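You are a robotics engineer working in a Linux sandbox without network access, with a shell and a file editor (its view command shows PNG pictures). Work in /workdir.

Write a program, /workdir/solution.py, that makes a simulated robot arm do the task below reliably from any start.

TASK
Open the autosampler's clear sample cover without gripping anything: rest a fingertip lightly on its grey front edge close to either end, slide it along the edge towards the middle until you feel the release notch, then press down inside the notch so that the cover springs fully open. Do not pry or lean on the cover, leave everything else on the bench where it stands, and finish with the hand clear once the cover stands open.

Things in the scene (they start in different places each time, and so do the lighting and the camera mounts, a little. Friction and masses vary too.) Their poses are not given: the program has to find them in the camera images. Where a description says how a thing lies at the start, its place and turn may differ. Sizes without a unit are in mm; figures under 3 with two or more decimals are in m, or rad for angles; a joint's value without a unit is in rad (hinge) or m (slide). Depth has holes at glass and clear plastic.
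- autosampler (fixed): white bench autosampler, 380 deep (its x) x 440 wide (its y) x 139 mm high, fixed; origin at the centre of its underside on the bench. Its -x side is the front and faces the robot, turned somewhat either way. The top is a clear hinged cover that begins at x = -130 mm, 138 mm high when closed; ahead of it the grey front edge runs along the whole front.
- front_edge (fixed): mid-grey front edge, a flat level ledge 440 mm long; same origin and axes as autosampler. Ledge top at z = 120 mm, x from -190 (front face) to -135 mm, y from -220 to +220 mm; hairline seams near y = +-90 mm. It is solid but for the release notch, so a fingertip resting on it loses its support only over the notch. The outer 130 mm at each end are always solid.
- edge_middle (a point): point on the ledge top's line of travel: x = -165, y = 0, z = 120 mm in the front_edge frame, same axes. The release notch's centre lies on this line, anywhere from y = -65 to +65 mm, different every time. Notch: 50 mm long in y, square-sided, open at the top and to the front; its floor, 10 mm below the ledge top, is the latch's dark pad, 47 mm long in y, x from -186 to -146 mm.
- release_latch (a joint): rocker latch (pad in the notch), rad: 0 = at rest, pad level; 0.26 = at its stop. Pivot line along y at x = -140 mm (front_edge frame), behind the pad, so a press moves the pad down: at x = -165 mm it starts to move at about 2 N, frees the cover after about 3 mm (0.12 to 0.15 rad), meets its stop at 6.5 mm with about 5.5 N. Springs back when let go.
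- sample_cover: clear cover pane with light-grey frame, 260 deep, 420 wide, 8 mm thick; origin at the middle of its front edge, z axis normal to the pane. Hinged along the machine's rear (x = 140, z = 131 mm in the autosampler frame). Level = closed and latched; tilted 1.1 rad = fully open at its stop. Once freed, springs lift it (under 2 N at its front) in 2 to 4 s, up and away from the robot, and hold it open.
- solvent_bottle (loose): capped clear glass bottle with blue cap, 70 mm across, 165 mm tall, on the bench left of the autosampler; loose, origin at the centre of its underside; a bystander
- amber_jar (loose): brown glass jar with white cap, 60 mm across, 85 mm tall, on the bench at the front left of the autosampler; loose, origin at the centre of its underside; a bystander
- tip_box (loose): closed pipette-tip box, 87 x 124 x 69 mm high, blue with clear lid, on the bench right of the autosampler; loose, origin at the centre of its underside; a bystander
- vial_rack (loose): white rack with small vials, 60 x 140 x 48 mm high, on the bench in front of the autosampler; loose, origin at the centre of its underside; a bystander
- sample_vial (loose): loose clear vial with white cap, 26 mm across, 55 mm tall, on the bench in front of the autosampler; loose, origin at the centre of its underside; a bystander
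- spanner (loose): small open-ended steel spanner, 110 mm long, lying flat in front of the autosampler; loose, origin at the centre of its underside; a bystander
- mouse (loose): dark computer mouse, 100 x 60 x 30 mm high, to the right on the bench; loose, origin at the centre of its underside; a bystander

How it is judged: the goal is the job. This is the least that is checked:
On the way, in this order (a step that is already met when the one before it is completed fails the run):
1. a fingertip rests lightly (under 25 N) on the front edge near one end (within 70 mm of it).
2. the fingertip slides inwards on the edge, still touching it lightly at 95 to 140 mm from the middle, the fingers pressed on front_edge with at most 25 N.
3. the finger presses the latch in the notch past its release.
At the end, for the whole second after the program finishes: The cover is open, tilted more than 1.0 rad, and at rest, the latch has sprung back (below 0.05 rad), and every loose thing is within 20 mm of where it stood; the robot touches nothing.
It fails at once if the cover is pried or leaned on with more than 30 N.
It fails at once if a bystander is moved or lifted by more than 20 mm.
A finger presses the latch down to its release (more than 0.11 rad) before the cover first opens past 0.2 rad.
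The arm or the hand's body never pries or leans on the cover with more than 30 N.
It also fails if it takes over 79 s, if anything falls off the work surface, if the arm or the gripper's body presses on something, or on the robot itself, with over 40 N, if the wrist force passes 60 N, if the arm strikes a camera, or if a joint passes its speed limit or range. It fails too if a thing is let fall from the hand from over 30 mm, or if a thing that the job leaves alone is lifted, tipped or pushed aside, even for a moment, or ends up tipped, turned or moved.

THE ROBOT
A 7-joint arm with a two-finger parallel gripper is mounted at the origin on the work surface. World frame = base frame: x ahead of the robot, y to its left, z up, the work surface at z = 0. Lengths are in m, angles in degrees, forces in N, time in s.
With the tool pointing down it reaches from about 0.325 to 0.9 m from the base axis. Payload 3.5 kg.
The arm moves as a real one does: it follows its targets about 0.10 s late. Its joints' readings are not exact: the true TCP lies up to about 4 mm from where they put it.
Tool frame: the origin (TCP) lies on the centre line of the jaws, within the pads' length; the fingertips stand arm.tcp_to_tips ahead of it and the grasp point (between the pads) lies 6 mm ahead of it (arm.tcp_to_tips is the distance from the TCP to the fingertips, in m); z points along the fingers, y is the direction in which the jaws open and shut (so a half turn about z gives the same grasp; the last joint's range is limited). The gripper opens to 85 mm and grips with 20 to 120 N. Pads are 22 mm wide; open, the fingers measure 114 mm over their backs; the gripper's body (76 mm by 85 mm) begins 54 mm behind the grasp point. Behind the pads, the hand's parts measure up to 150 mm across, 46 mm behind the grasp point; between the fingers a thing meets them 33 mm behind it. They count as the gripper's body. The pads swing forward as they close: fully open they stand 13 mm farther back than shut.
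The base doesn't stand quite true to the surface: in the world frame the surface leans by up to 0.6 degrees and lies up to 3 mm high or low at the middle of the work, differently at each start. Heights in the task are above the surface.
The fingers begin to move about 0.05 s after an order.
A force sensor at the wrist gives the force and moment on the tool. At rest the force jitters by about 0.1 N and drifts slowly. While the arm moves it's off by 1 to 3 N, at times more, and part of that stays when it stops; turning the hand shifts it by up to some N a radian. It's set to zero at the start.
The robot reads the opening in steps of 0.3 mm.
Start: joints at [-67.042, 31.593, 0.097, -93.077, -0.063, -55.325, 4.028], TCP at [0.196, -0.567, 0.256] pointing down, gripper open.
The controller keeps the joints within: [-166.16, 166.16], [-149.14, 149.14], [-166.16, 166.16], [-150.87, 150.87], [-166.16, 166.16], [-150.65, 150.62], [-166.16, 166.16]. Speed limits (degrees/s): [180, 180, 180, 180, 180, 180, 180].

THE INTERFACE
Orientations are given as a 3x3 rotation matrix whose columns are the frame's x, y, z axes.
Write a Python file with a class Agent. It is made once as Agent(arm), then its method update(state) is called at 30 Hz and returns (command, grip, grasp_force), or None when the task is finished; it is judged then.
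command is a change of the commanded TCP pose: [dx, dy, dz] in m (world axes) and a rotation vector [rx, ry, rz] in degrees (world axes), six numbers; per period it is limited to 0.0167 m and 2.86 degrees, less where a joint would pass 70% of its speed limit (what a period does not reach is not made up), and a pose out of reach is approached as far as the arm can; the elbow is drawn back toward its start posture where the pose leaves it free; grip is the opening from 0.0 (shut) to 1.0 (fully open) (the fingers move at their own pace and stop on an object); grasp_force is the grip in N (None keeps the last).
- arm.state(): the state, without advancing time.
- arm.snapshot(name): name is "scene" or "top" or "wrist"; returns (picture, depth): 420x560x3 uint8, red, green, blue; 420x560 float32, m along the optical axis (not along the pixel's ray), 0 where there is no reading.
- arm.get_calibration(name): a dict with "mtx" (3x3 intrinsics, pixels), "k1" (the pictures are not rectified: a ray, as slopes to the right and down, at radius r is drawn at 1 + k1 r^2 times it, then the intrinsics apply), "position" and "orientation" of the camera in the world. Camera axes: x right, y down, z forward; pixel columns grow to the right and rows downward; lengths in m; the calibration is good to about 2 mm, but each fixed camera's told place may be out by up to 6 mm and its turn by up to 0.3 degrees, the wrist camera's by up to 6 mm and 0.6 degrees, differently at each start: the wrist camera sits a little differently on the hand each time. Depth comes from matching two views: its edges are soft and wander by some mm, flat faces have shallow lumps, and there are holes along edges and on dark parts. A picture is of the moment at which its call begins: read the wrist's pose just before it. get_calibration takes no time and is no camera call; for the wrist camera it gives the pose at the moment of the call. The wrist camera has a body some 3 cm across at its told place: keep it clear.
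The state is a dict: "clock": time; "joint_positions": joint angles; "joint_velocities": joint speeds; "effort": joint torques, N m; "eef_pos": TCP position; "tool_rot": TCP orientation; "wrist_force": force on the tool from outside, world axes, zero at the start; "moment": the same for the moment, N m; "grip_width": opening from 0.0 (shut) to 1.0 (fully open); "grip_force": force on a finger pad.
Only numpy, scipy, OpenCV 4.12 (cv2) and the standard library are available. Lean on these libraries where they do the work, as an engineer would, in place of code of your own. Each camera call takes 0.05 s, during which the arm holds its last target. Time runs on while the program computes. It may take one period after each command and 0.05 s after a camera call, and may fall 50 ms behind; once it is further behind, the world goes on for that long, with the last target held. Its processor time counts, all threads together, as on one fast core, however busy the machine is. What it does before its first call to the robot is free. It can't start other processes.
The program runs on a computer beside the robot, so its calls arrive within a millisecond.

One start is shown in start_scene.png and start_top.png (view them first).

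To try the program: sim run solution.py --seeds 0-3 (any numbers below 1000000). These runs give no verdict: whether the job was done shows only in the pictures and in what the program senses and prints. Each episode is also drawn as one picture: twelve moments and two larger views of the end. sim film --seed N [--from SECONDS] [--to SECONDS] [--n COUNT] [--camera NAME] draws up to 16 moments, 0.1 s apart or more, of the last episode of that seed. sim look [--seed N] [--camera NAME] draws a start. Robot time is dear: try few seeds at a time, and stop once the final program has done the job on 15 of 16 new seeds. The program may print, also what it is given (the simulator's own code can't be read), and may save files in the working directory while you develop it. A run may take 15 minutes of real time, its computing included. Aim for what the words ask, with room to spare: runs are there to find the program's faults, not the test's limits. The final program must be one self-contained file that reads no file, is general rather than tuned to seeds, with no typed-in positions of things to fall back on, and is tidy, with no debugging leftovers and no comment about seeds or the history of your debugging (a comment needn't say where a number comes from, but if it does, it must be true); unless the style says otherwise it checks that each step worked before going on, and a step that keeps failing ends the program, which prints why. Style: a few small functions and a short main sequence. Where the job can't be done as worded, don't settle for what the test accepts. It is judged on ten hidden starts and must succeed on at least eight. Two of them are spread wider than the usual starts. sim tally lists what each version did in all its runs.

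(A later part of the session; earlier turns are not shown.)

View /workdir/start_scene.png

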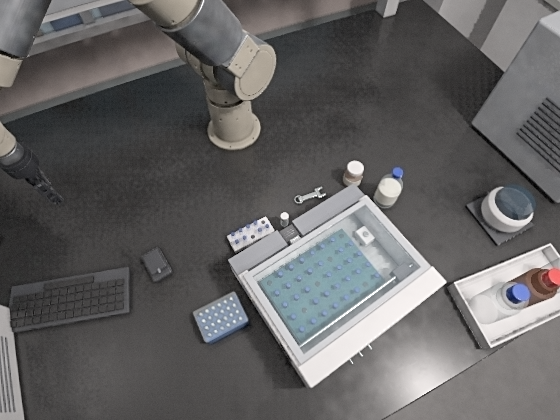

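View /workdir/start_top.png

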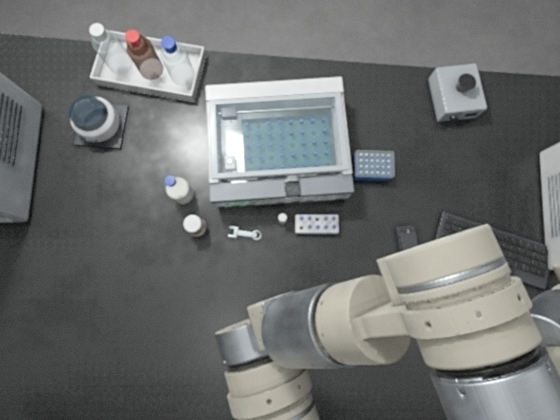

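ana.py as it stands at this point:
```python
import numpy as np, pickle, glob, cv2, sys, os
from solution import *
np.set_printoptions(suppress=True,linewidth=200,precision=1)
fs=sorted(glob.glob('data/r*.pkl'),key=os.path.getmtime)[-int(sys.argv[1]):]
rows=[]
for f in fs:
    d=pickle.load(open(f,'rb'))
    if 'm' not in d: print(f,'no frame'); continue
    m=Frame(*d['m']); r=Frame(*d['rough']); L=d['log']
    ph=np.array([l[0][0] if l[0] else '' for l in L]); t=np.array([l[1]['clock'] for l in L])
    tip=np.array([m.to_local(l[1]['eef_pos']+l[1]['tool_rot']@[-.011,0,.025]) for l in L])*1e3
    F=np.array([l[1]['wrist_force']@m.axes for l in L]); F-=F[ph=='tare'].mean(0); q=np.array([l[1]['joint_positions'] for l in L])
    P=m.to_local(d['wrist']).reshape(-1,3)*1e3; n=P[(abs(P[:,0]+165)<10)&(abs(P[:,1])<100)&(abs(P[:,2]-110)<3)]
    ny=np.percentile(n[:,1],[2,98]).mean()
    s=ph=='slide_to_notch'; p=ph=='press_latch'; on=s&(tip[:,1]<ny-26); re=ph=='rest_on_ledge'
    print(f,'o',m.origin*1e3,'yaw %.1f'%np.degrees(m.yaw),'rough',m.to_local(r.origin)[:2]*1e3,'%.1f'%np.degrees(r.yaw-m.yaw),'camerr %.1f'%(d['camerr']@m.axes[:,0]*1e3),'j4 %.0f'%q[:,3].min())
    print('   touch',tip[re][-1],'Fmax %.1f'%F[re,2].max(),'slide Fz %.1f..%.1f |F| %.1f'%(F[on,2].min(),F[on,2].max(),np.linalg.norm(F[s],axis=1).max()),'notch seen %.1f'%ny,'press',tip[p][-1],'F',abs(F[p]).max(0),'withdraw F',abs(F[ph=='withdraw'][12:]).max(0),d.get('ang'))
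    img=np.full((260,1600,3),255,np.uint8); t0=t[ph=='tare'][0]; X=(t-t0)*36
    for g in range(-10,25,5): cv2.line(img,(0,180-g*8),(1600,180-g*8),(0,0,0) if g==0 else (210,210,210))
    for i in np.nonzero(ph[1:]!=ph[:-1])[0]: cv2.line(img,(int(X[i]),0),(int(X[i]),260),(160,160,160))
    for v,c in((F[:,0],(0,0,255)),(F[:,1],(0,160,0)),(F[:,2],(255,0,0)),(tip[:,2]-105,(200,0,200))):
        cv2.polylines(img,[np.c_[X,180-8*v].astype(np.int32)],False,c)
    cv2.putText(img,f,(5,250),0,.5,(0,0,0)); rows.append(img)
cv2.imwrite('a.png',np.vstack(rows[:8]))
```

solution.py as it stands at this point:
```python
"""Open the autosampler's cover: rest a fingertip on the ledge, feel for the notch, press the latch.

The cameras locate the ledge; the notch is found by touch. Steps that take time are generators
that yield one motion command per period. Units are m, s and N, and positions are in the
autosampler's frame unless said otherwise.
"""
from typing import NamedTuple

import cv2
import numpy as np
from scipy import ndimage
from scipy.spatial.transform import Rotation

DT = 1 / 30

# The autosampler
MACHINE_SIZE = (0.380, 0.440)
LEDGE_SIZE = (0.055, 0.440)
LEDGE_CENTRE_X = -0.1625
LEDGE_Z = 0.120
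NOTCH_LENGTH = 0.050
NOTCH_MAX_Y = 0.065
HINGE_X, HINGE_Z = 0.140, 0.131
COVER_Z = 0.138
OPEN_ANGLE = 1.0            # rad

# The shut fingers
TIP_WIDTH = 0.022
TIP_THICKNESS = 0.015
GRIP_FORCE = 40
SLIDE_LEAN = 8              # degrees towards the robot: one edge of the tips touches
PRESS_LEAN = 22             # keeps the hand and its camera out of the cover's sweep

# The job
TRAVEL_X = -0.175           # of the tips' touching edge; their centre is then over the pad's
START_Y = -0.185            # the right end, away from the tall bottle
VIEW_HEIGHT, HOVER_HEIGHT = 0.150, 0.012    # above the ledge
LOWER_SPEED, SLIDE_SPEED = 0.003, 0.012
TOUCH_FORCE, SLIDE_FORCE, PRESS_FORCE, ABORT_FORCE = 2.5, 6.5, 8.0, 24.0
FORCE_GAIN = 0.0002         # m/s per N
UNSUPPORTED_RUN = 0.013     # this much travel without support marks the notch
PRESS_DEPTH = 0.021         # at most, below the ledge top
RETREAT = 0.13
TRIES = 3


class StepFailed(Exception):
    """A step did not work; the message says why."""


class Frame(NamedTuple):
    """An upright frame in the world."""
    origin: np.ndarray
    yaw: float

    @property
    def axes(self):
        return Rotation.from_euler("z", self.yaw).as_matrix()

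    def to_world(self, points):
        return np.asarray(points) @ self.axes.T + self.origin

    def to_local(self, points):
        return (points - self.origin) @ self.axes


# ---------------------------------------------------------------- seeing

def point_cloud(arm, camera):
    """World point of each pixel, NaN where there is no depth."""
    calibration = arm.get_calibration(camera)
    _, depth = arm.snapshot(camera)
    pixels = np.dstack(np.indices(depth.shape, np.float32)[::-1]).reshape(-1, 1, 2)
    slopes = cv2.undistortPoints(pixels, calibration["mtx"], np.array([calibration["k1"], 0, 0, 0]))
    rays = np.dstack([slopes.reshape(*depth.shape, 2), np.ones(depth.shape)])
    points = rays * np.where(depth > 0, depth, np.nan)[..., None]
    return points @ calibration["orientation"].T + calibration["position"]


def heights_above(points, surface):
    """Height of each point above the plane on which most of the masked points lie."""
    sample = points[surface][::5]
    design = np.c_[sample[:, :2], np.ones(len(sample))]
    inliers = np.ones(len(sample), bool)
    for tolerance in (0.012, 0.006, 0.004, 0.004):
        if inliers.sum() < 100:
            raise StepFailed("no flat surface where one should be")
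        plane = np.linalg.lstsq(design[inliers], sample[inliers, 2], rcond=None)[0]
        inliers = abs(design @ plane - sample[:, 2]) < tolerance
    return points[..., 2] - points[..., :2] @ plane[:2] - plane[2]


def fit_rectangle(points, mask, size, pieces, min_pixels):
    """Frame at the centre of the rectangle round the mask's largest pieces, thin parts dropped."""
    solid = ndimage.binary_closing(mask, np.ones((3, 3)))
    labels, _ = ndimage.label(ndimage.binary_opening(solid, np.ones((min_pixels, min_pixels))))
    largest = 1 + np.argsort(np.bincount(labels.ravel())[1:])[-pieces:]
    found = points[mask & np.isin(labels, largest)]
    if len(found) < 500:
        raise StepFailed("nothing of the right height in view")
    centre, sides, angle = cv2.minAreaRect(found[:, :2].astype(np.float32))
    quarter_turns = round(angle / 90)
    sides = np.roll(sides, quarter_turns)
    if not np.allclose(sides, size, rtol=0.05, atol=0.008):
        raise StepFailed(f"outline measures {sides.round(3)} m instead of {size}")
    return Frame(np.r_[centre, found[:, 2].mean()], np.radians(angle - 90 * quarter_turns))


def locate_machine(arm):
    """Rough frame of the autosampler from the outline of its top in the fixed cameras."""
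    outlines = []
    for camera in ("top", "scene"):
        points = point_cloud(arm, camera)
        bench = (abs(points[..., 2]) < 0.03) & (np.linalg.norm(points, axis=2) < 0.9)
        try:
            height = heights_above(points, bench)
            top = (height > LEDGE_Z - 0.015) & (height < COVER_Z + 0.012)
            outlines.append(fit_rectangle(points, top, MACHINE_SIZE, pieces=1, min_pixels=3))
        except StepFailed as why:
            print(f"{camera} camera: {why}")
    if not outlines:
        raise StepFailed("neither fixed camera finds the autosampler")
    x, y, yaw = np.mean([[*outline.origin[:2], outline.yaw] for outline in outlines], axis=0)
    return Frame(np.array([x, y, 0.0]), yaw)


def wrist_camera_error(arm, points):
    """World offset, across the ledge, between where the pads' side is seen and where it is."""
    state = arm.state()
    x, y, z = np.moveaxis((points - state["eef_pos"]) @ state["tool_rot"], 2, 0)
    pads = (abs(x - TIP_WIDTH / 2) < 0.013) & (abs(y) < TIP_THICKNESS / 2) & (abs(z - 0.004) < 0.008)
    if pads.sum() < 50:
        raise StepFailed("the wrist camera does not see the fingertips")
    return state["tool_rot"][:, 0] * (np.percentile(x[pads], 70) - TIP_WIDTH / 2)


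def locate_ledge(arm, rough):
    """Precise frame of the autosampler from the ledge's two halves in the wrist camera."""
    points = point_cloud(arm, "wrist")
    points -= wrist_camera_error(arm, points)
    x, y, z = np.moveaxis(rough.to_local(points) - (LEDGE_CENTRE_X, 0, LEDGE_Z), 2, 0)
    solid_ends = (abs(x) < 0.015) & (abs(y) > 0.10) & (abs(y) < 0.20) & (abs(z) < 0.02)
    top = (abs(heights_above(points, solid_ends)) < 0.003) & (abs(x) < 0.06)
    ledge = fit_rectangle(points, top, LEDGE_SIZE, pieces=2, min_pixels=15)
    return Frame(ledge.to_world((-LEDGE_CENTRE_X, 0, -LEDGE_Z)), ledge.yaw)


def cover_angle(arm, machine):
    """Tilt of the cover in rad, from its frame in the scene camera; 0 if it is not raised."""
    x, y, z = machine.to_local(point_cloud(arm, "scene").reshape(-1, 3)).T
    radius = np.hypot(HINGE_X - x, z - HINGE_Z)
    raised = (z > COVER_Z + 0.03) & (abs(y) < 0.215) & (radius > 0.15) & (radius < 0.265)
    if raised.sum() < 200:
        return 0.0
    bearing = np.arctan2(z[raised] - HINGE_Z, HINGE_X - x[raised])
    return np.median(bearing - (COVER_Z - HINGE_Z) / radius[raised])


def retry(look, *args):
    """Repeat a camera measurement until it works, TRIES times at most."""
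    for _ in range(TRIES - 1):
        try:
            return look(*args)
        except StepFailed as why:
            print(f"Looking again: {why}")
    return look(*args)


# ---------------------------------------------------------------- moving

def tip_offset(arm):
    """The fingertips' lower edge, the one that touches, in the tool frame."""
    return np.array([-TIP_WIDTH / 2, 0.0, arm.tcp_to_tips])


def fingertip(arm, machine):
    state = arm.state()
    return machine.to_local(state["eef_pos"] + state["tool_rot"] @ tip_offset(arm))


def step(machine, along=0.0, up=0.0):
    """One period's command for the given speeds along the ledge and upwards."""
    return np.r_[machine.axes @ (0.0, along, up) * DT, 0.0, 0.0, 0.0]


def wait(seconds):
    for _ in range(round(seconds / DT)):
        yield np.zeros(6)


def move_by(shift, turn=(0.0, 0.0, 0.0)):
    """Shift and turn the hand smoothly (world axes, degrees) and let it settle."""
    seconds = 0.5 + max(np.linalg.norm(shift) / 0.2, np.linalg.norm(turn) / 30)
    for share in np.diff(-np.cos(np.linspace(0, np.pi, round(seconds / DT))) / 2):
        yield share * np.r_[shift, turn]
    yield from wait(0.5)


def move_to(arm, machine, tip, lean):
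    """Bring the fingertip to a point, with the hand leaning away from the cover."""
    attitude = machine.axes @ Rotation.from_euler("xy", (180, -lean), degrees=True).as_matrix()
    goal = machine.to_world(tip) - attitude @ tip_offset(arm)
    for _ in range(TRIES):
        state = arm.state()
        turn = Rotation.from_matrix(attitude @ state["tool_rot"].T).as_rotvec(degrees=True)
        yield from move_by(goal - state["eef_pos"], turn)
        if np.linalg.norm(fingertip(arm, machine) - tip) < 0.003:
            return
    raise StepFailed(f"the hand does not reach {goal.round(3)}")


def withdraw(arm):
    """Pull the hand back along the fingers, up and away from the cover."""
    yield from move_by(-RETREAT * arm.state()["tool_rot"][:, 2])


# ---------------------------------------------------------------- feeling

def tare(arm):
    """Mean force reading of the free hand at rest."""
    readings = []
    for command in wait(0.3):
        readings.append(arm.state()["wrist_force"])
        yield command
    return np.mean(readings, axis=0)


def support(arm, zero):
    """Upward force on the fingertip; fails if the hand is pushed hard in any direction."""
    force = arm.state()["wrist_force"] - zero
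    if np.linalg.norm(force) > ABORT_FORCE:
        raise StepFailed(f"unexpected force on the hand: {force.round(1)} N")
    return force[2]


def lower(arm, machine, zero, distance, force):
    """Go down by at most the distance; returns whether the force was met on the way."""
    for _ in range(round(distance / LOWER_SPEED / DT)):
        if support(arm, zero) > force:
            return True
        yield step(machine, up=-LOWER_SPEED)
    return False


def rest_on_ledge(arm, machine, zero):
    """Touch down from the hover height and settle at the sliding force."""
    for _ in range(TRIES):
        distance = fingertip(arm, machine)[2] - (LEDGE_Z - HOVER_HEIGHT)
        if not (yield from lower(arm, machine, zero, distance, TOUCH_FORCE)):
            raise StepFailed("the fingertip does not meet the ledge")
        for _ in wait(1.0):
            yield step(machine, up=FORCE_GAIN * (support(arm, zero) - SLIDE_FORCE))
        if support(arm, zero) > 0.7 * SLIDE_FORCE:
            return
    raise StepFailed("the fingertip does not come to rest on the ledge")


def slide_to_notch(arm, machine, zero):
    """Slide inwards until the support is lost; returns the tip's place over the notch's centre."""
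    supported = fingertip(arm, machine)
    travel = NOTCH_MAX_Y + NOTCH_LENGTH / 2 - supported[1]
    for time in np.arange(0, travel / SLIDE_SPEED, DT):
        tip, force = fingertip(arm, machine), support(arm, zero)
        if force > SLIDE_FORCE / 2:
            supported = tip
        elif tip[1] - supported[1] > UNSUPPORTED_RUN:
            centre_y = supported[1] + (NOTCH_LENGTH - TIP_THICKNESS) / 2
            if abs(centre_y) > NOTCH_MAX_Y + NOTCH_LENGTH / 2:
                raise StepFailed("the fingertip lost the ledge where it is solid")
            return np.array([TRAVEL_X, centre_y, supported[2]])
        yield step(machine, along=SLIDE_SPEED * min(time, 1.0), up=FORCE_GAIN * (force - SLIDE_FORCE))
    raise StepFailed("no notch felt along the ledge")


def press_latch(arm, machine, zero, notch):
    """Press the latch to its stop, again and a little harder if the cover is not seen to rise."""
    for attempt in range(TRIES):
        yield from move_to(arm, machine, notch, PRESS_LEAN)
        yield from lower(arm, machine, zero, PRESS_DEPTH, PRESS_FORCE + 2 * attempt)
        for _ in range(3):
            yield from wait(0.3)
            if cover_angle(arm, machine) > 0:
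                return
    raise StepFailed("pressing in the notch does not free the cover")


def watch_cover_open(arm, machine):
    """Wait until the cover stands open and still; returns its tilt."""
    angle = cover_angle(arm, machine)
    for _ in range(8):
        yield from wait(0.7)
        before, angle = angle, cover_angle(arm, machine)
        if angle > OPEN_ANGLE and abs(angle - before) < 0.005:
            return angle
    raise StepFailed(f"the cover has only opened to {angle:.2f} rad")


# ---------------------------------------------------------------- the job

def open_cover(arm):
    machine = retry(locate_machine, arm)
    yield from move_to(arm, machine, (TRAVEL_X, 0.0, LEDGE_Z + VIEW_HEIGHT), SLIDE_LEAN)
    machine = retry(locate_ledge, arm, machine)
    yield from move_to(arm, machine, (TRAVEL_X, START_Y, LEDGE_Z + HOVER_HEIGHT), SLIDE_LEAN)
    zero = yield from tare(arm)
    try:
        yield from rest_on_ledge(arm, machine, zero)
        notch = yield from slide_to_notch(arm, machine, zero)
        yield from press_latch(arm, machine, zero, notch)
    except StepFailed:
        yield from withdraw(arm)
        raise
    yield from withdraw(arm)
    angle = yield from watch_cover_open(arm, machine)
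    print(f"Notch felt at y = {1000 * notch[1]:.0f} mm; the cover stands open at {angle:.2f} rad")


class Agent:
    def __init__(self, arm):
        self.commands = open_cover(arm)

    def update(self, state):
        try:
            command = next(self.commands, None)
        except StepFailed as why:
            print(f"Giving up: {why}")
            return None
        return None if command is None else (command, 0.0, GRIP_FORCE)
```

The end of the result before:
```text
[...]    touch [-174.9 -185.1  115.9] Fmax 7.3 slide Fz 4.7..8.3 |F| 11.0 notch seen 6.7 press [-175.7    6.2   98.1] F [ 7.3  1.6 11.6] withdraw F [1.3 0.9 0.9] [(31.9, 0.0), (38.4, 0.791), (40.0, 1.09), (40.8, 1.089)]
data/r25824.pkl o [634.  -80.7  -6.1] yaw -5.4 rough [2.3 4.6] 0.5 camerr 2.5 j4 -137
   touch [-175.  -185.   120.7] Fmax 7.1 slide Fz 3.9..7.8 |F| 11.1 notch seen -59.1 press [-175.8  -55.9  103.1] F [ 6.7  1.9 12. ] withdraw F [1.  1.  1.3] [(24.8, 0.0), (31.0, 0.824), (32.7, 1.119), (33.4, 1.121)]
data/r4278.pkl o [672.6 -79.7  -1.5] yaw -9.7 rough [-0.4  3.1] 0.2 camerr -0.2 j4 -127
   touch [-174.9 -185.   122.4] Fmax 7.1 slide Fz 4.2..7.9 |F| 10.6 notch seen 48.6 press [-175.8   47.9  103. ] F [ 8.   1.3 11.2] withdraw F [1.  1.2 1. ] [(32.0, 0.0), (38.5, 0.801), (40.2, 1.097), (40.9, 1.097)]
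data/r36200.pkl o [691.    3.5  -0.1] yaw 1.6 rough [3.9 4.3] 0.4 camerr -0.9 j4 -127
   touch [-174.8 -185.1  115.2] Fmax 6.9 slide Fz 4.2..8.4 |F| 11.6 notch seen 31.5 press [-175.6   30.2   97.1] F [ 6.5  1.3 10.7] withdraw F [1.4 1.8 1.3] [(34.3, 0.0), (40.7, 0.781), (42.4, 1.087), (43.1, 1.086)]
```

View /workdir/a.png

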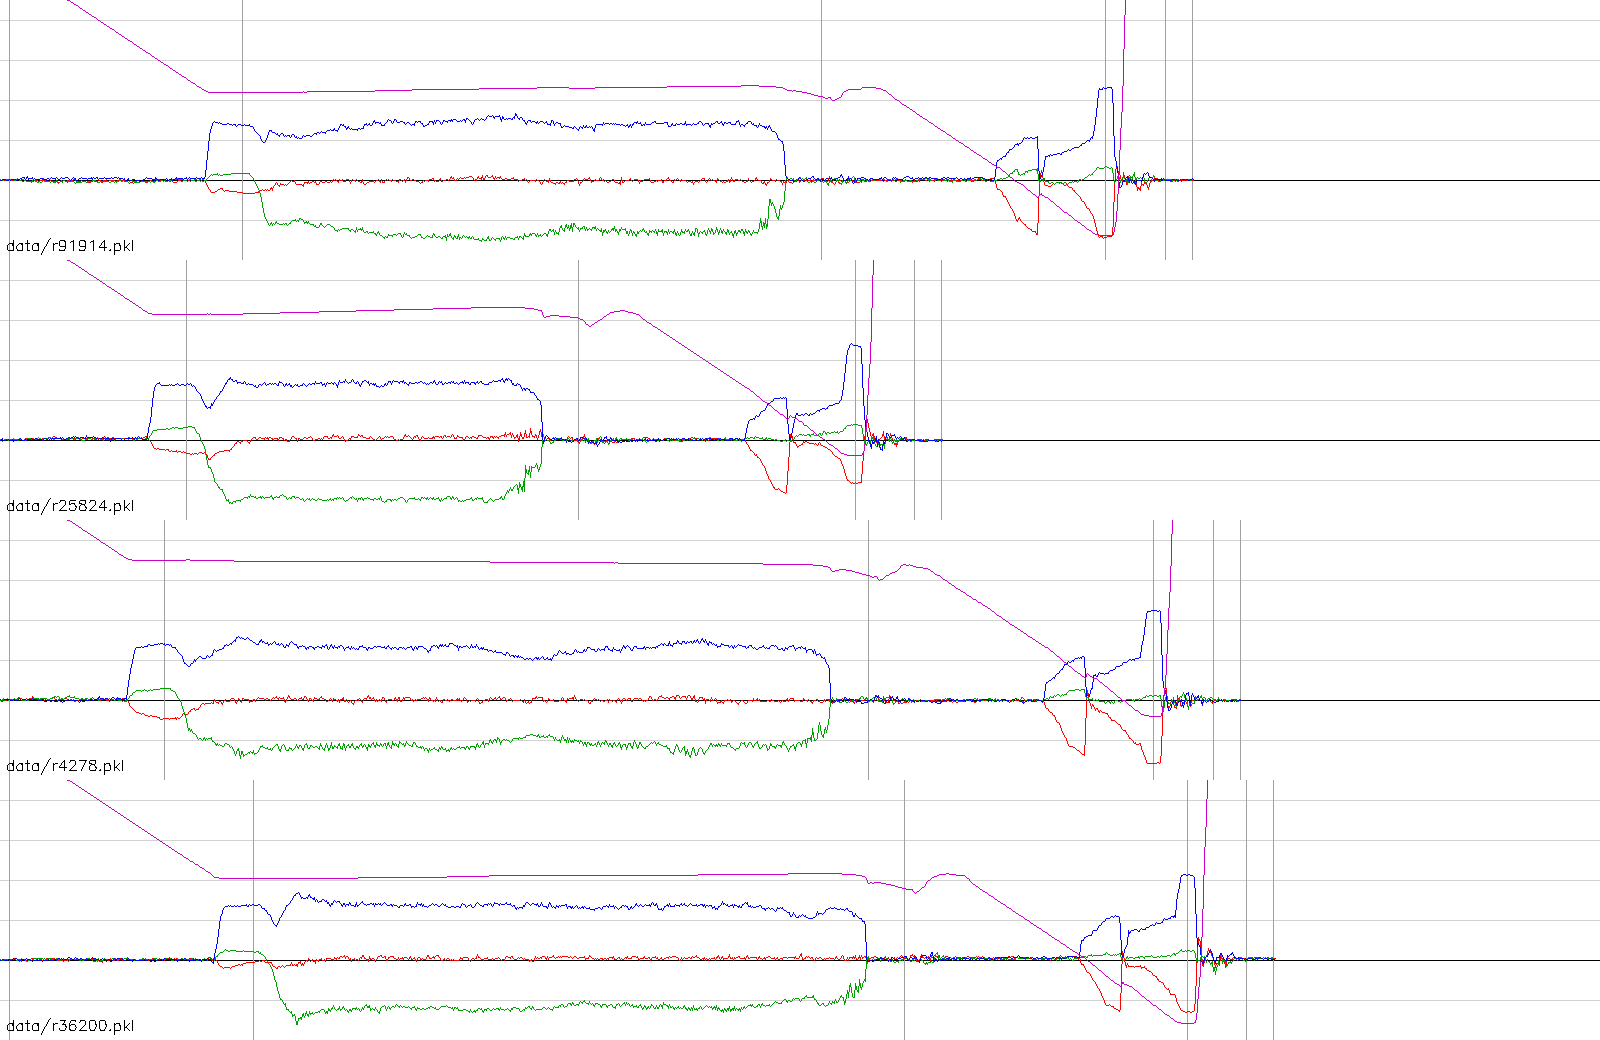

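```bash
cd /workdir; sed -i "s/HOVER_HEIGHT = 0.150, 0.012/HOVER_HEIGHT = 0.150, 0.015/; s/# of the tips' touching edge; their centre is then over the pad's/# of the tips' touching edge, which centres them over the latch/" solution.py
python3 - <<'E'
import pickle,glob,solution as S,numpy as np,cv2
o=cv2.minAreaRect
def f(p):
    r=o(p); print(np.round(r[1],4),len(p)); return r
cv2.minAreaRect=f
S.wrist_camera_error=lambda a,p:0
for g in glob.glob('data/r*.pkl'):
    d=pickle.load(open(g,'rb')); S.point_cloud=lambda a,c:d['wrist'].copy(); S.locate_ledge(None,S.Frame(*d['rough']))
E
sed -n 1,50p solution.py; sed -n '/- moving/,$p' solution.py; sim run solution.py --seeds 100-105
```

```text
[0.4382 0.0543] 16183
[0.4385 0.0537] 15765
[0.0542 0.4388] 15904
[0.0526 0.4378] 16010
[0.4376 0.0544] 16501
[0.4403 0.0542] 15946
"""Open the autosampler's cover: rest a fingertip on the ledge, feel for the notch, press the latch.

The cameras locate the ledge; the notch is found by touch. Steps that take time are generators
that yield one motion command per period. Units are m, s and N, and positions are in the
autosampler's frame unless said otherwise.
"""
from typing import NamedTuple

import cv2
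import numpy as np
from scipy import ndimage
from scipy.spatial.transform import Rotation

DT = 1 / 30

# The autosampler
MACHINE_SIZE = (0.380, 0.440)
LEDGE_SIZE = (0.055, 0.440)
LEDGE_CENTRE_X = -0.1625
LEDGE_Z = 0.120
NOTCH_LENGTH = 0.050
NOTCH_MAX_Y = 0.065
HINGE_X, HINGE_Z = 0.140, 0.131
COVER_Z = 0.138
OPEN_ANGLE = 1.0            # rad

# The shut fingers
TIP_WIDTH = 0.022
TIP_THICKNESS = 0.015
GRIP_FORCE = 40
SLIDE_LEAN = 8              # degrees towards the robot: one edge of the tips touches
PRESS_LEAN = 22             # keeps the hand and its camera out of the cover's sweep

# The job
TRAVEL_X = -0.175           # of the tips' touching edge, which centres them over the latch
START_Y = -0.185            # the right end, away from the tall bottle
VIEW_HEIGHT, HOVER_HEIGHT = 0.150, 0.015    # above the ledge
LOWER_SPEED, SLIDE_SPEED = 0.003, 0.012
TOUCH_FORCE, SLIDE_FORCE, PRESS_FORCE, ABORT_FORCE = 2.5, 6.5, 8.0, 24.0
FORCE_GAIN = 0.0002         # m/s per N
UNSUPPORTED_RUN = 0.013     # this much travel without support marks the notch
PRESS_DEPTH = 0.021         # at most, below the ledge top
RETREAT = 0.13
TRIES = 3


class StepFailed(Exception):
    """A step did not work; the message says why."""


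# ---------------------------------------------------------------- moving

def tip_offset(arm):
    """The fingertips' lower edge, the one that touches, in the tool frame."""
    return np.array([-TIP_WIDTH / 2, 0.0, arm.tcp_to_tips])


def fingertip(arm, machine):
    state = arm.state()
    return machine.to_local(state["eef_pos"] + state["tool_rot"] @ tip_offset(arm))


def step(machine, along=0.0, up=0.0):
    """One period's command for the given speeds along the ledge and upwards."""
    return np.r_[machine.axes @ (0.0, along, up) * DT, 0.0, 0.0, 0.0]


def wait(seconds):
    for _ in range(round(seconds / DT)):
        yield np.zeros(6)


def move_by(shift, turn=(0.0, 0.0, 0.0)):
    """Shift and turn the hand smoothly (world axes, degrees) and let it settle."""
    seconds = 0.5 + max(np.linalg.norm(shift) / 0.2, np.linalg.norm(turn) / 30)
    for share in np.diff(-np.cos(np.linspace(0, np.pi, round(seconds / DT))) / 2):
        yield share * np.r_[shift, turn]
    yield from wait(0.5)


def move_to(arm, machine, tip, lean):
    """Bring the fingertip to a point, with the hand leaning away from the cover."""
    attitude = machine.axes @ Rotation.from_euler("xy", (180, -lean), degrees=True).as_matrix()
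    goal = machine.to_world(tip) - attitude @ tip_offset(arm)
    for _ in range(TRIES):
        state = arm.state()
        turn = Rotation.from_matrix(attitude @ state["tool_rot"].T).as_rotvec(degrees=True)
        yield from move_by(goal - state["eef_pos"], turn)
        if np.linalg.norm(fingertip(arm, machine) - tip) < 0.003:
            return
    raise StepFailed(f"the hand does not reach {goal.round(3)}")


def withdraw(arm):
    """Pull the hand back along the fingers, up and away from the cover."""
    yield from move_by(-RETREAT * arm.state()["tool_rot"][:, 2])


# ---------------------------------------------------------------- feeling

def tare(arm):
    """Mean force reading of the free hand at rest."""
    readings = []
    for command in wait(0.3):
        readings.append(arm.state()["wrist_force"])
        yield command
    return np.mean(readings, axis=0)


def support(arm, zero):
    """Upward force on the fingertip; fails if the hand is pushed hard in any direction."""
    force = arm.state()["wrist_force"] - zero
    if np.linalg.norm(force) > ABORT_FORCE:
        raise StepFailed(f"unexpected force on the hand: {force.round(1)} N")
    return force[2]


def lower(arm, machine, zero, distance, force):
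    """Go down by at most the distance; returns whether the force was met on the way."""
    for _ in range(round(distance / LOWER_SPEED / DT)):
        if support(arm, zero) > force:
            return True
        yield step(machine, up=-LOWER_SPEED)
    return False


def rest_on_ledge(arm, machine, zero):
    """Touch down from the hover height and settle at the sliding force."""
    for _ in range(TRIES):
        distance = fingertip(arm, machine)[2] - (LEDGE_Z - HOVER_HEIGHT)
        if not (yield from lower(arm, machine, zero, distance, TOUCH_FORCE)):
            raise StepFailed("the fingertip does not meet the ledge")
        for _ in wait(1.0):
            yield step(machine, up=FORCE_GAIN * (support(arm, zero) - SLIDE_FORCE))
        if support(arm, zero) > 0.7 * SLIDE_FORCE:
            return
    raise StepFailed("the fingertip does not come to rest on the ledge")


def slide_to_notch(arm, machine, zero):
    """Slide inwards until the support is lost; returns the tip's place over the notch's centre."""
    supported = fingertip(arm, machine)
    travel = NOTCH_MAX_Y + NOTCH_LENGTH / 2 - supported[1]
    for time in np.arange(0, travel / SLIDE_SPEED, DT):
        tip, force = fingertip(arm, machine), support(arm, zero)
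        if force > SLIDE_FORCE / 2:
            supported = tip
        elif tip[1] - supported[1] > UNSUPPORTED_RUN:
            centre_y = supported[1] + (NOTCH_LENGTH - TIP_THICKNESS) / 2
            if abs(centre_y) > NOTCH_MAX_Y + NOTCH_LENGTH / 2:
                raise StepFailed("the fingertip lost the ledge where it is solid")
            return np.array([TRAVEL_X, centre_y, supported[2]])
        yield step(machine, along=SLIDE_SPEED * min(time, 1.0), up=FORCE_GAIN * (force - SLIDE_FORCE))
    raise StepFailed("no notch felt along the ledge")


def press_latch(arm, machine, zero, notch):
    """Press the latch to its stop, again and a little harder if the cover is not seen to rise."""
    for attempt in range(TRIES):
        yield from move_to(arm, machine, notch, PRESS_LEAN)
        yield from lower(arm, machine, zero, PRESS_DEPTH, PRESS_FORCE + 2 * attempt)
        for _ in range(3):
            yield from wait(0.3)
            if cover_angle(arm, machine) > 0:
                return
    raise StepFailed("pressing in the notch does not free the cover")


def watch_cover_open(arm, machine):
    """Wait until the cover stands open and still; returns its tilt."""
    angle = cover_angle(arm, machine)
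    for _ in range(8):
        yield from wait(0.7)
        before, angle = angle, cover_angle(arm, machine)
        if angle > OPEN_ANGLE and abs(angle - before) < 0.005:
            return angle
    raise StepFailed(f"the cover has only opened to {angle:.2f} rad")


# ---------------------------------------------------------------- the job

def open_cover(arm):
    machine = retry(locate_machine, arm)
    yield from move_to(arm, machine, (TRAVEL_X, 0.0, LEDGE_Z + VIEW_HEIGHT), SLIDE_LEAN)
    machine = retry(locate_ledge, arm, machine)
    yield from move_to(arm, machine, (TRAVEL_X, START_Y, LEDGE_Z + HOVER_HEIGHT), SLIDE_LEAN)
    zero = yield from tare(arm)
    try:
        yield from rest_on_ledge(arm, machine, zero)
        notch = yield from slide_to_notch(arm, machine, zero)
        yield from press_latch(arm, machine, zero, notch)
    except StepFailed:
        yield from withdraw(arm)
        raise
    yield from withdraw(arm)
    angle = yield from watch_cover_open(arm, machine)
    print(f"Notch felt at y = {1000 * notch[1]:.0f} mm; the cover stands open at {angle:.2f} rad")


class Agent:
    def __init__(self, arm):
        self.commands = open_cover(arm)

    def update(self, state):
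        try:
            command = next(self.commands, None)
        except StepFailed as why:
            print(f"Giving up: {why}")
            return None
        return None if command is None else (command, 0.0, GRIP_FORCE)
seed 100: ran (44.05 s, 0.05 s of it while the program computed)
  peaks (forces smoothed over 0.04 s; joint_speed as a share of its limit): {'wrist_N': 13.21, 'joint_speed': 0.2}
  printed:
    Notch felt at y = 23 mm; the cover stands open at 1.11 rad
seed 101: ran (47.42 s, 0.05 s of it while the program computed)
  peaks (forces smoothed over 0.04 s; joint_speed as a share of its limit): {'wrist_N': 13.52, 'joint_speed': 0.24}
  printed:
    Notch felt at y = 61 mm; the cover stands open at 1.10 rad
seed 102: ran (45.33 s, 0.06 s of it while the program computed)
  peaks (forces smoothed over 0.04 s; joint_speed as a share of its limit): {'wrist_N': 14.34, 'joint_speed': 0.25}
  printed:
    Notch felt at y = 64 mm; the cover stands open at 1.10 rad
seed 103: ran (44.15 s, 0.05 s of it while the program computed)
  peaks (forces smoothed over 0.04 s; joint_speed as a share of its limit): {'wrist_N': 13.98, 'joint_speed': 0.29}
  printed:
    Notch felt at y = 27 mm; the cover stands open at 1.08 rad
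seed 104: ran (43.78 s, 0.05 s of it while the program computed)
  peaks (forces smoothed over 0.04 s; joint_speed as a share of its limit): {'wrist_N': 12.15, 'joint_speed': 0.21}
  printed:
    Notch felt at y = 17 mm; the cover stands open at 1.09 rad
seed 105: ran (43.5 s, 0.1 s of it while the program computed)
  peaks (forces smoothed over 0.04 s; joint_speed as a share of its limit): {'wrist_N': 13.88, 'joint_speed': 0.22}
  printed:
    Notch felt at y = 19 mm; the cover stands open at 1.11 rad
seed 100 drawn, picture: /workdir/pics/film_21_100.png
seed 101 drawn, picture: /workdir/pics/film_21_101.png
seed 102 drawn, picture: /workdir/pics/film_21_102.png
seed 103 drawn, picture: /workdir/pics/film_21_103.png
seed 104 drawn, picture: /workdir/pics/film_21_104.png
seed 105 drawn, picture: /workdir/pics/film_21_105.png
6 run
```

View /workdir/pics/film_21_102.png

```bash
cd /workdir; p=$(sim film --seed 102 --from 13 --to 43 --n 16 --camera wrist | awk '{print $NF}'); cp $p b.png
```

View /workdir/b.png

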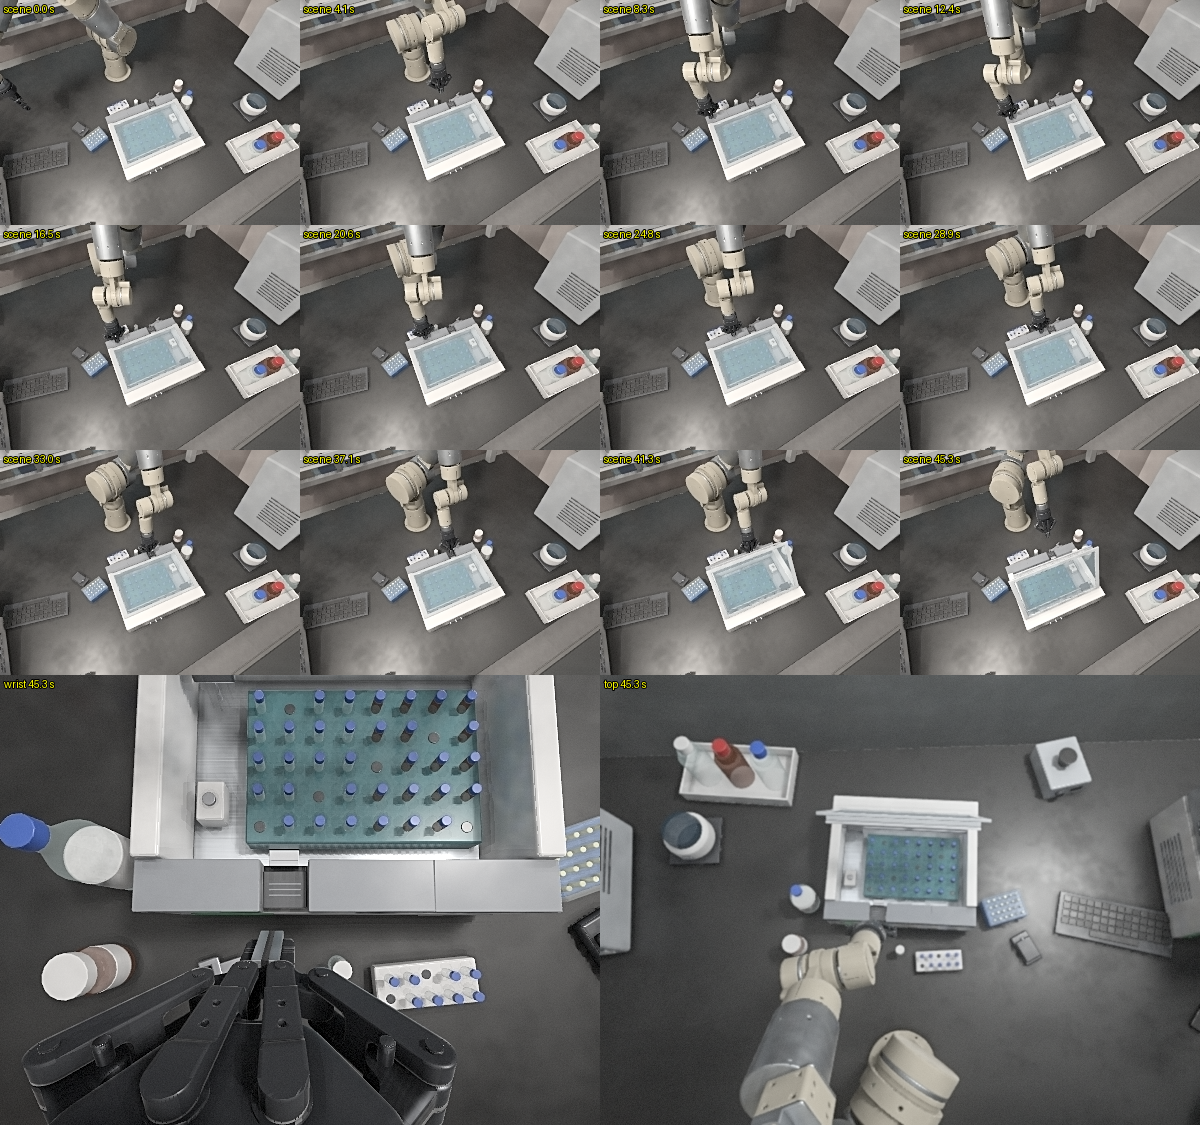

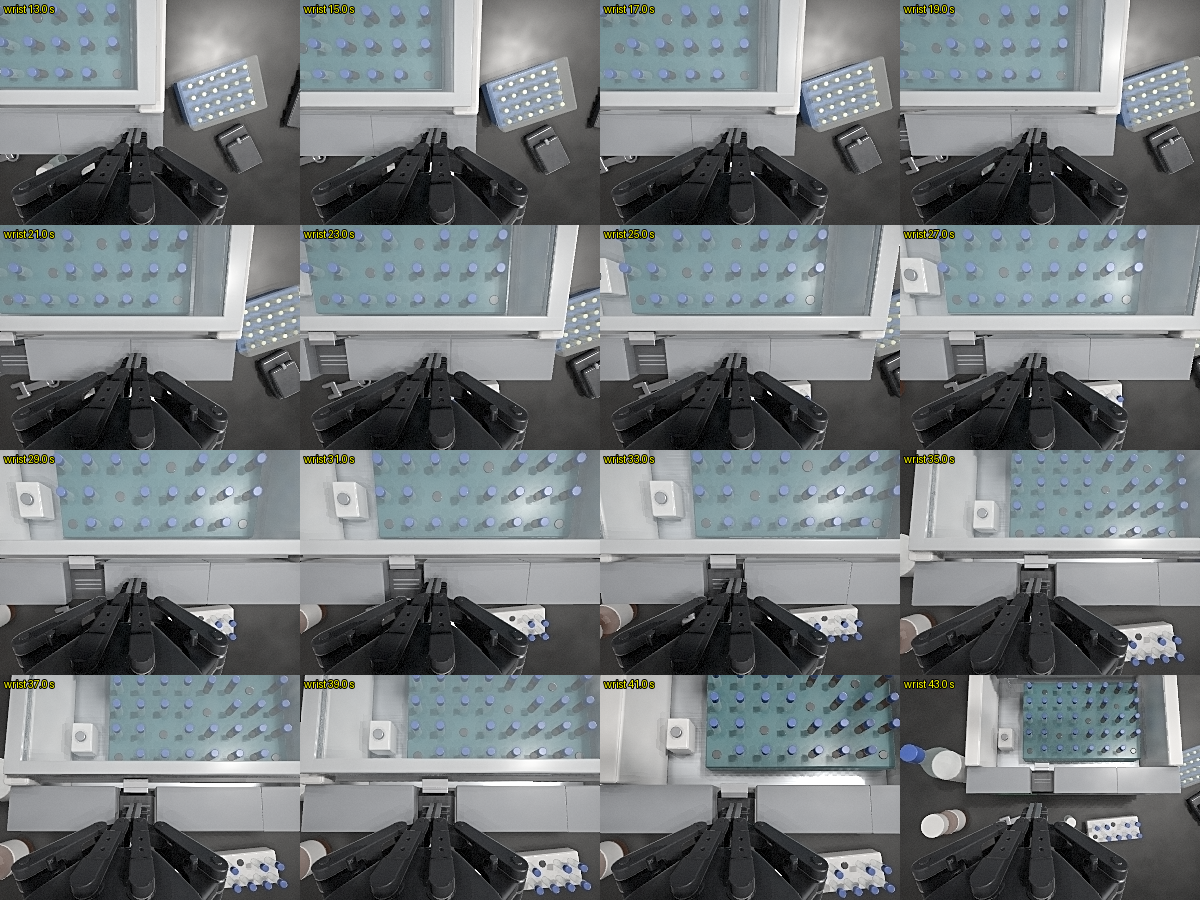

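```bash
cd /workdir; sim run solution.py --seeds 106-110 | grep -v drawn; sim run solution.py --seeds 111-115 | grep -v drawn; sim tally
python3 - <<'E'
import cv2,glob,numpy as np
t=[]
for s in range(100,116):
    im=cv2.imread(glob.glob(f'pics/film_*_{s}.png')[0]); t.append(np.hstack([im[:225,:300],im[450:675,900:]]))
t+= [t[0]*0]*2
cv2.imwrite('a.png',np.vstack([np.hstack(t[i:i+3]) for i in range(0,18,3)]))
E
```

View /workdir/a.png

```text
seed 106: ran (39.55 s, 0.05 s of it while the program computed)
  peaks (forces smoothed over 0.04 s; joint_speed as a share of its limit): {'wrist_N': 12.7, 'joint_speed': 0.21}
  printed:
    Notch felt at y = -24 mm; the cover stands open at 1.10 rad
seed 107: ran (36.55 s, 0.05 s of it while the program computed)
  peaks (forces smoothed over 0.04 s; joint_speed as a share of its limit): {'wrist_N': 14.76, 'joint_speed': 0.25}
  printed:
    Notch felt at y = -44 mm; the cover stands open at 1.11 rad
seed 108: ran (40.42 s, 0.05 s of it while the program computed)
  peaks (forces smoothed over 0.04 s; joint_speed as a share of its limit): {'wrist_N': 12.05, 'joint_speed': 0.21}
  printed:
    Notch felt at y = -9 mm; the cover stands open at 1.10 rad
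seed 109: ran (42.17 s)
  peaks (forces smoothed over 0.04 s; joint_speed as a share of its limit): {'wrist_N': 12.48, 'joint_speed': 0.23}
  printed:
    Notch felt at y = 12 mm; the cover stands open at 1.09 rad
seed 110: ran (38.52 s, 0.05 s of it while the program computed)
  peaks (forces smoothed over 0.04 s; joint_speed as a share of its limit): {'wrist_N': 12.92, 'joint_speed': 0.21}
  printed:
    Notch felt at y = -53 mm; the cover stands open at 1.07 rad
5 run
seed 111: ran (38.72 s, 0.05 s of it while the program computed)
  peaks (forces smoothed over 0.04 s; joint_speed as a share of its limit): {'wrist_N': 16.52, 'joint_speed': 0.19}
  printed:
    Notch felt at y = -32 mm; the cover stands open at 1.10 rad
seed 112: ran (40.22 s, 0.05 s of it while the program computed)
  peaks (forces smoothed over 0.04 s; joint_speed as a share of its limit): {'wrist_N': 13.71, 'joint_speed': 0.19}
  printed:
    Notch felt at y = -23 mm; the cover stands open at 1.10 rad
seed 113: ran (36.72 s, 0.05 s of it while the program computed)
  peaks (forces smoothed over 0.04 s; joint_speed as a share of its limit): {'wrist_N': 13.58, 'joint_speed': 0.19}
  printed:
    Notch felt at y = -58 mm; the cover stands open at 1.09 rad
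seed 114: ran (43.93 s, 0.1 s of it while the program computed)
  peaks (forces smoothed over 0.04 s; joint_speed as a share of its limit): {'wrist_N': 11.94, 'joint_speed': 0.2}
  printed:
    Notch felt at y = 51 mm; the cover stands open at 1.11 rad
seed 115: ran (36.02 s, 0.05 s of it while the program computed)
  peaks (forces smoothed over 0.04 s; joint_speed as a share of its limit): {'wrist_N': 15.67, 'joint_speed': 0.18}
  printed:
    Notch felt at y = -38 mm; the cover stands open at 1.11 rad
5 run
version 1, cap.py: 6 runs, on seeds 0-5; peak wrist force 0 N, highest fall 0 mm, largest shift of a thing to be left alone 0 mm
version 2, probe.py: 2 runs, on seeds 0,2; peak wrist force 32 N, highest fall 0 mm, largest shift of a thing to be left alone 0 mm
version 3, dev.py: 3 runs, on seeds 0-2; peak wrist force 18 N, highest fall 0 mm, largest shift of a thing to be left alone 0 mm
version 4, dev.py: 4 runs, on seeds 0,3-5; peak wrist force 14 N, highest fall 0 mm, largest shift of a thing to be left alone 0 mm
version 5, solution.py as it stands: 16 runs, on seeds 100-115; peak wrist force 16 N, highest fall 0 mm, largest shift of a thing to be left alone 0 mm
```

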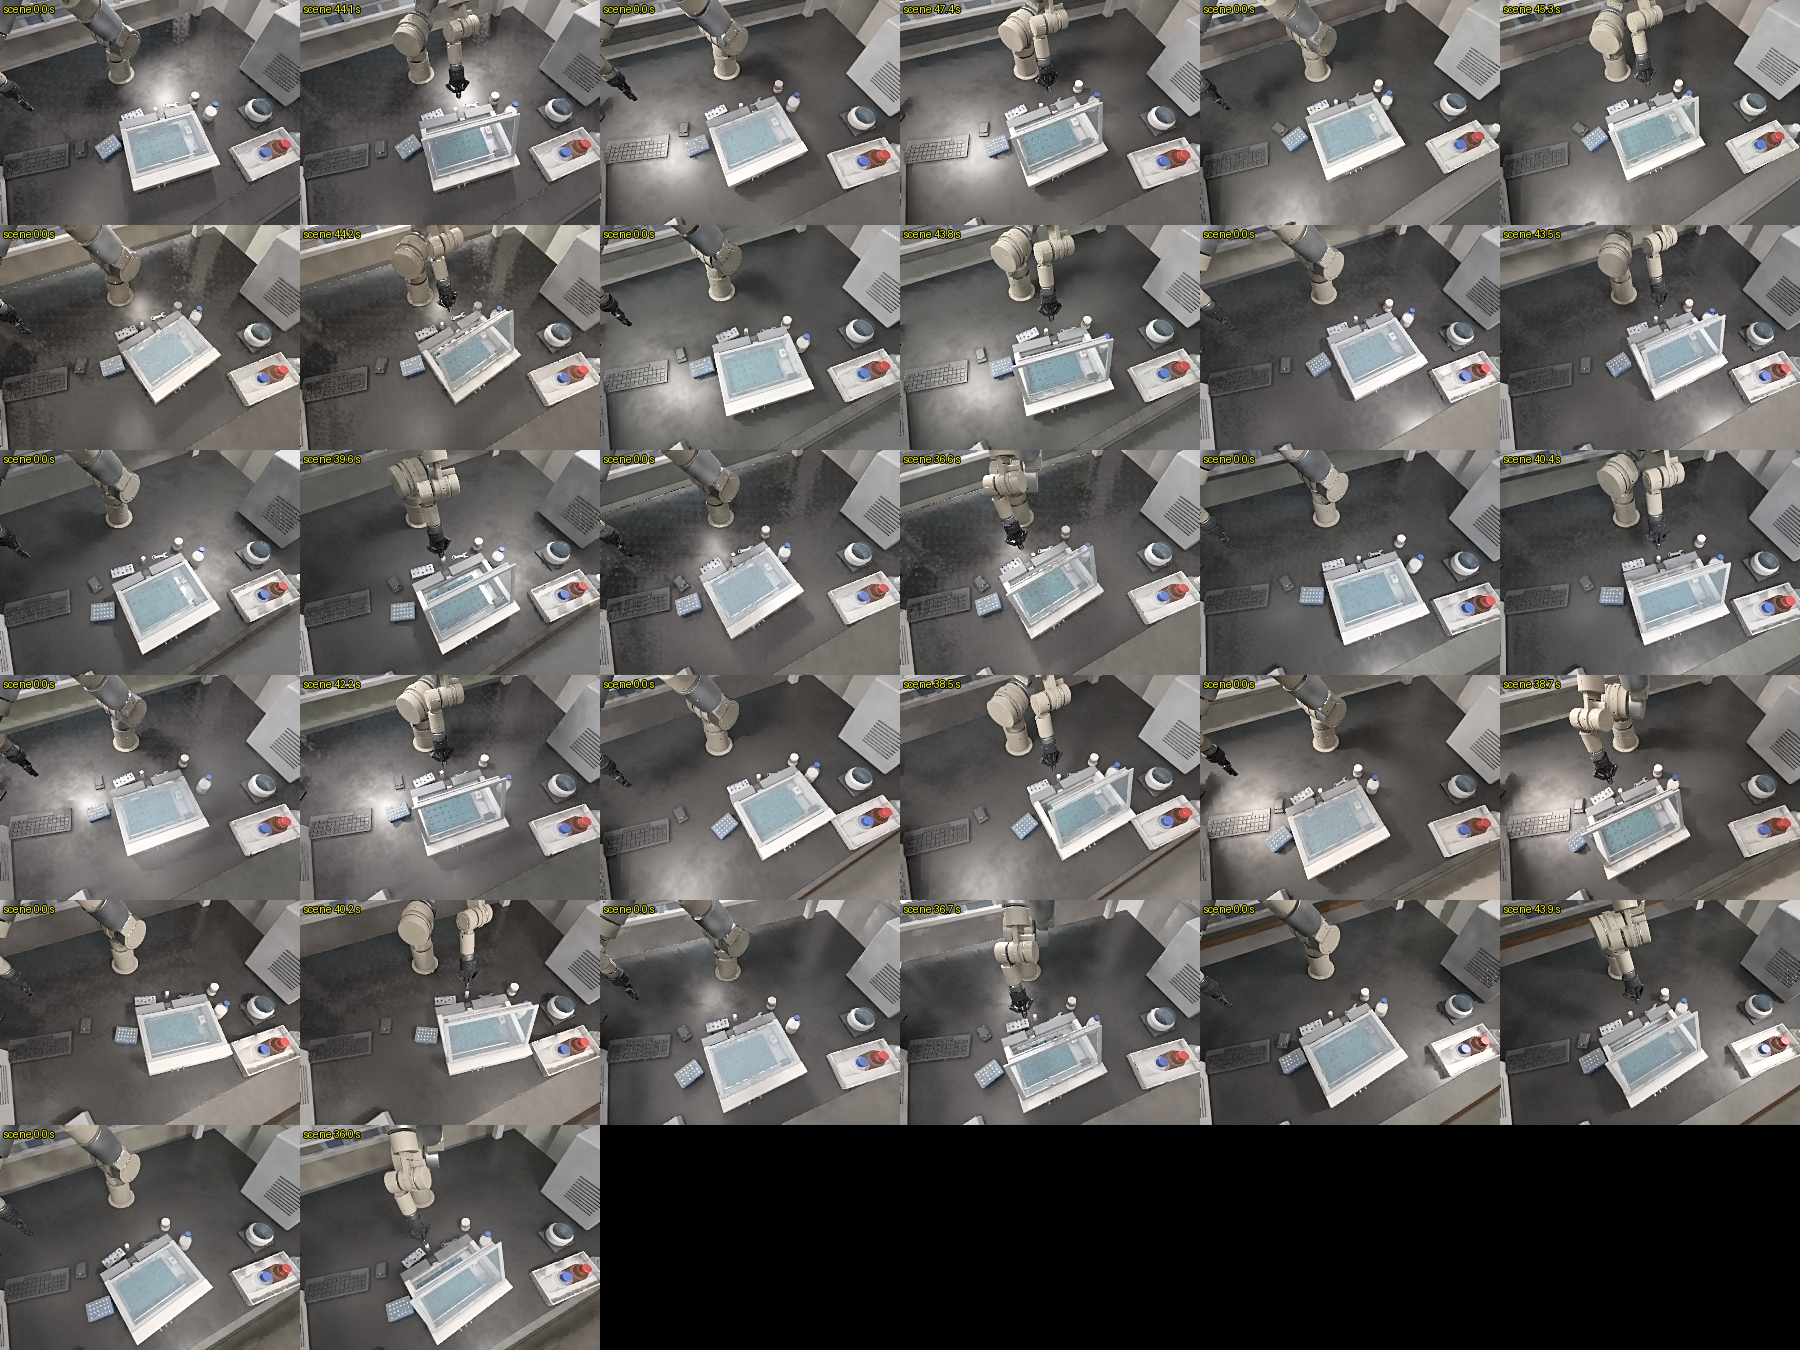

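```bash
cd /workdir; python3 -c "import solution; print(solution.Agent)"; sim tally | tail -1; rm -rf cap.py probe.py viz.py fit.py v2.py v3.py tail.py dev.py ana.py det.py a.png b.png data __pycache__; ls
```

```text
<class 'solution.Agent'>
version 5, solution.py as it stands: 16 runs, on seeds 100-115; peak wrist force 16 N, highest fall 0 mm, largest shift of a thing to be left alone 0 mm
pics
solution.py
start_scene.png
start_top.png
```

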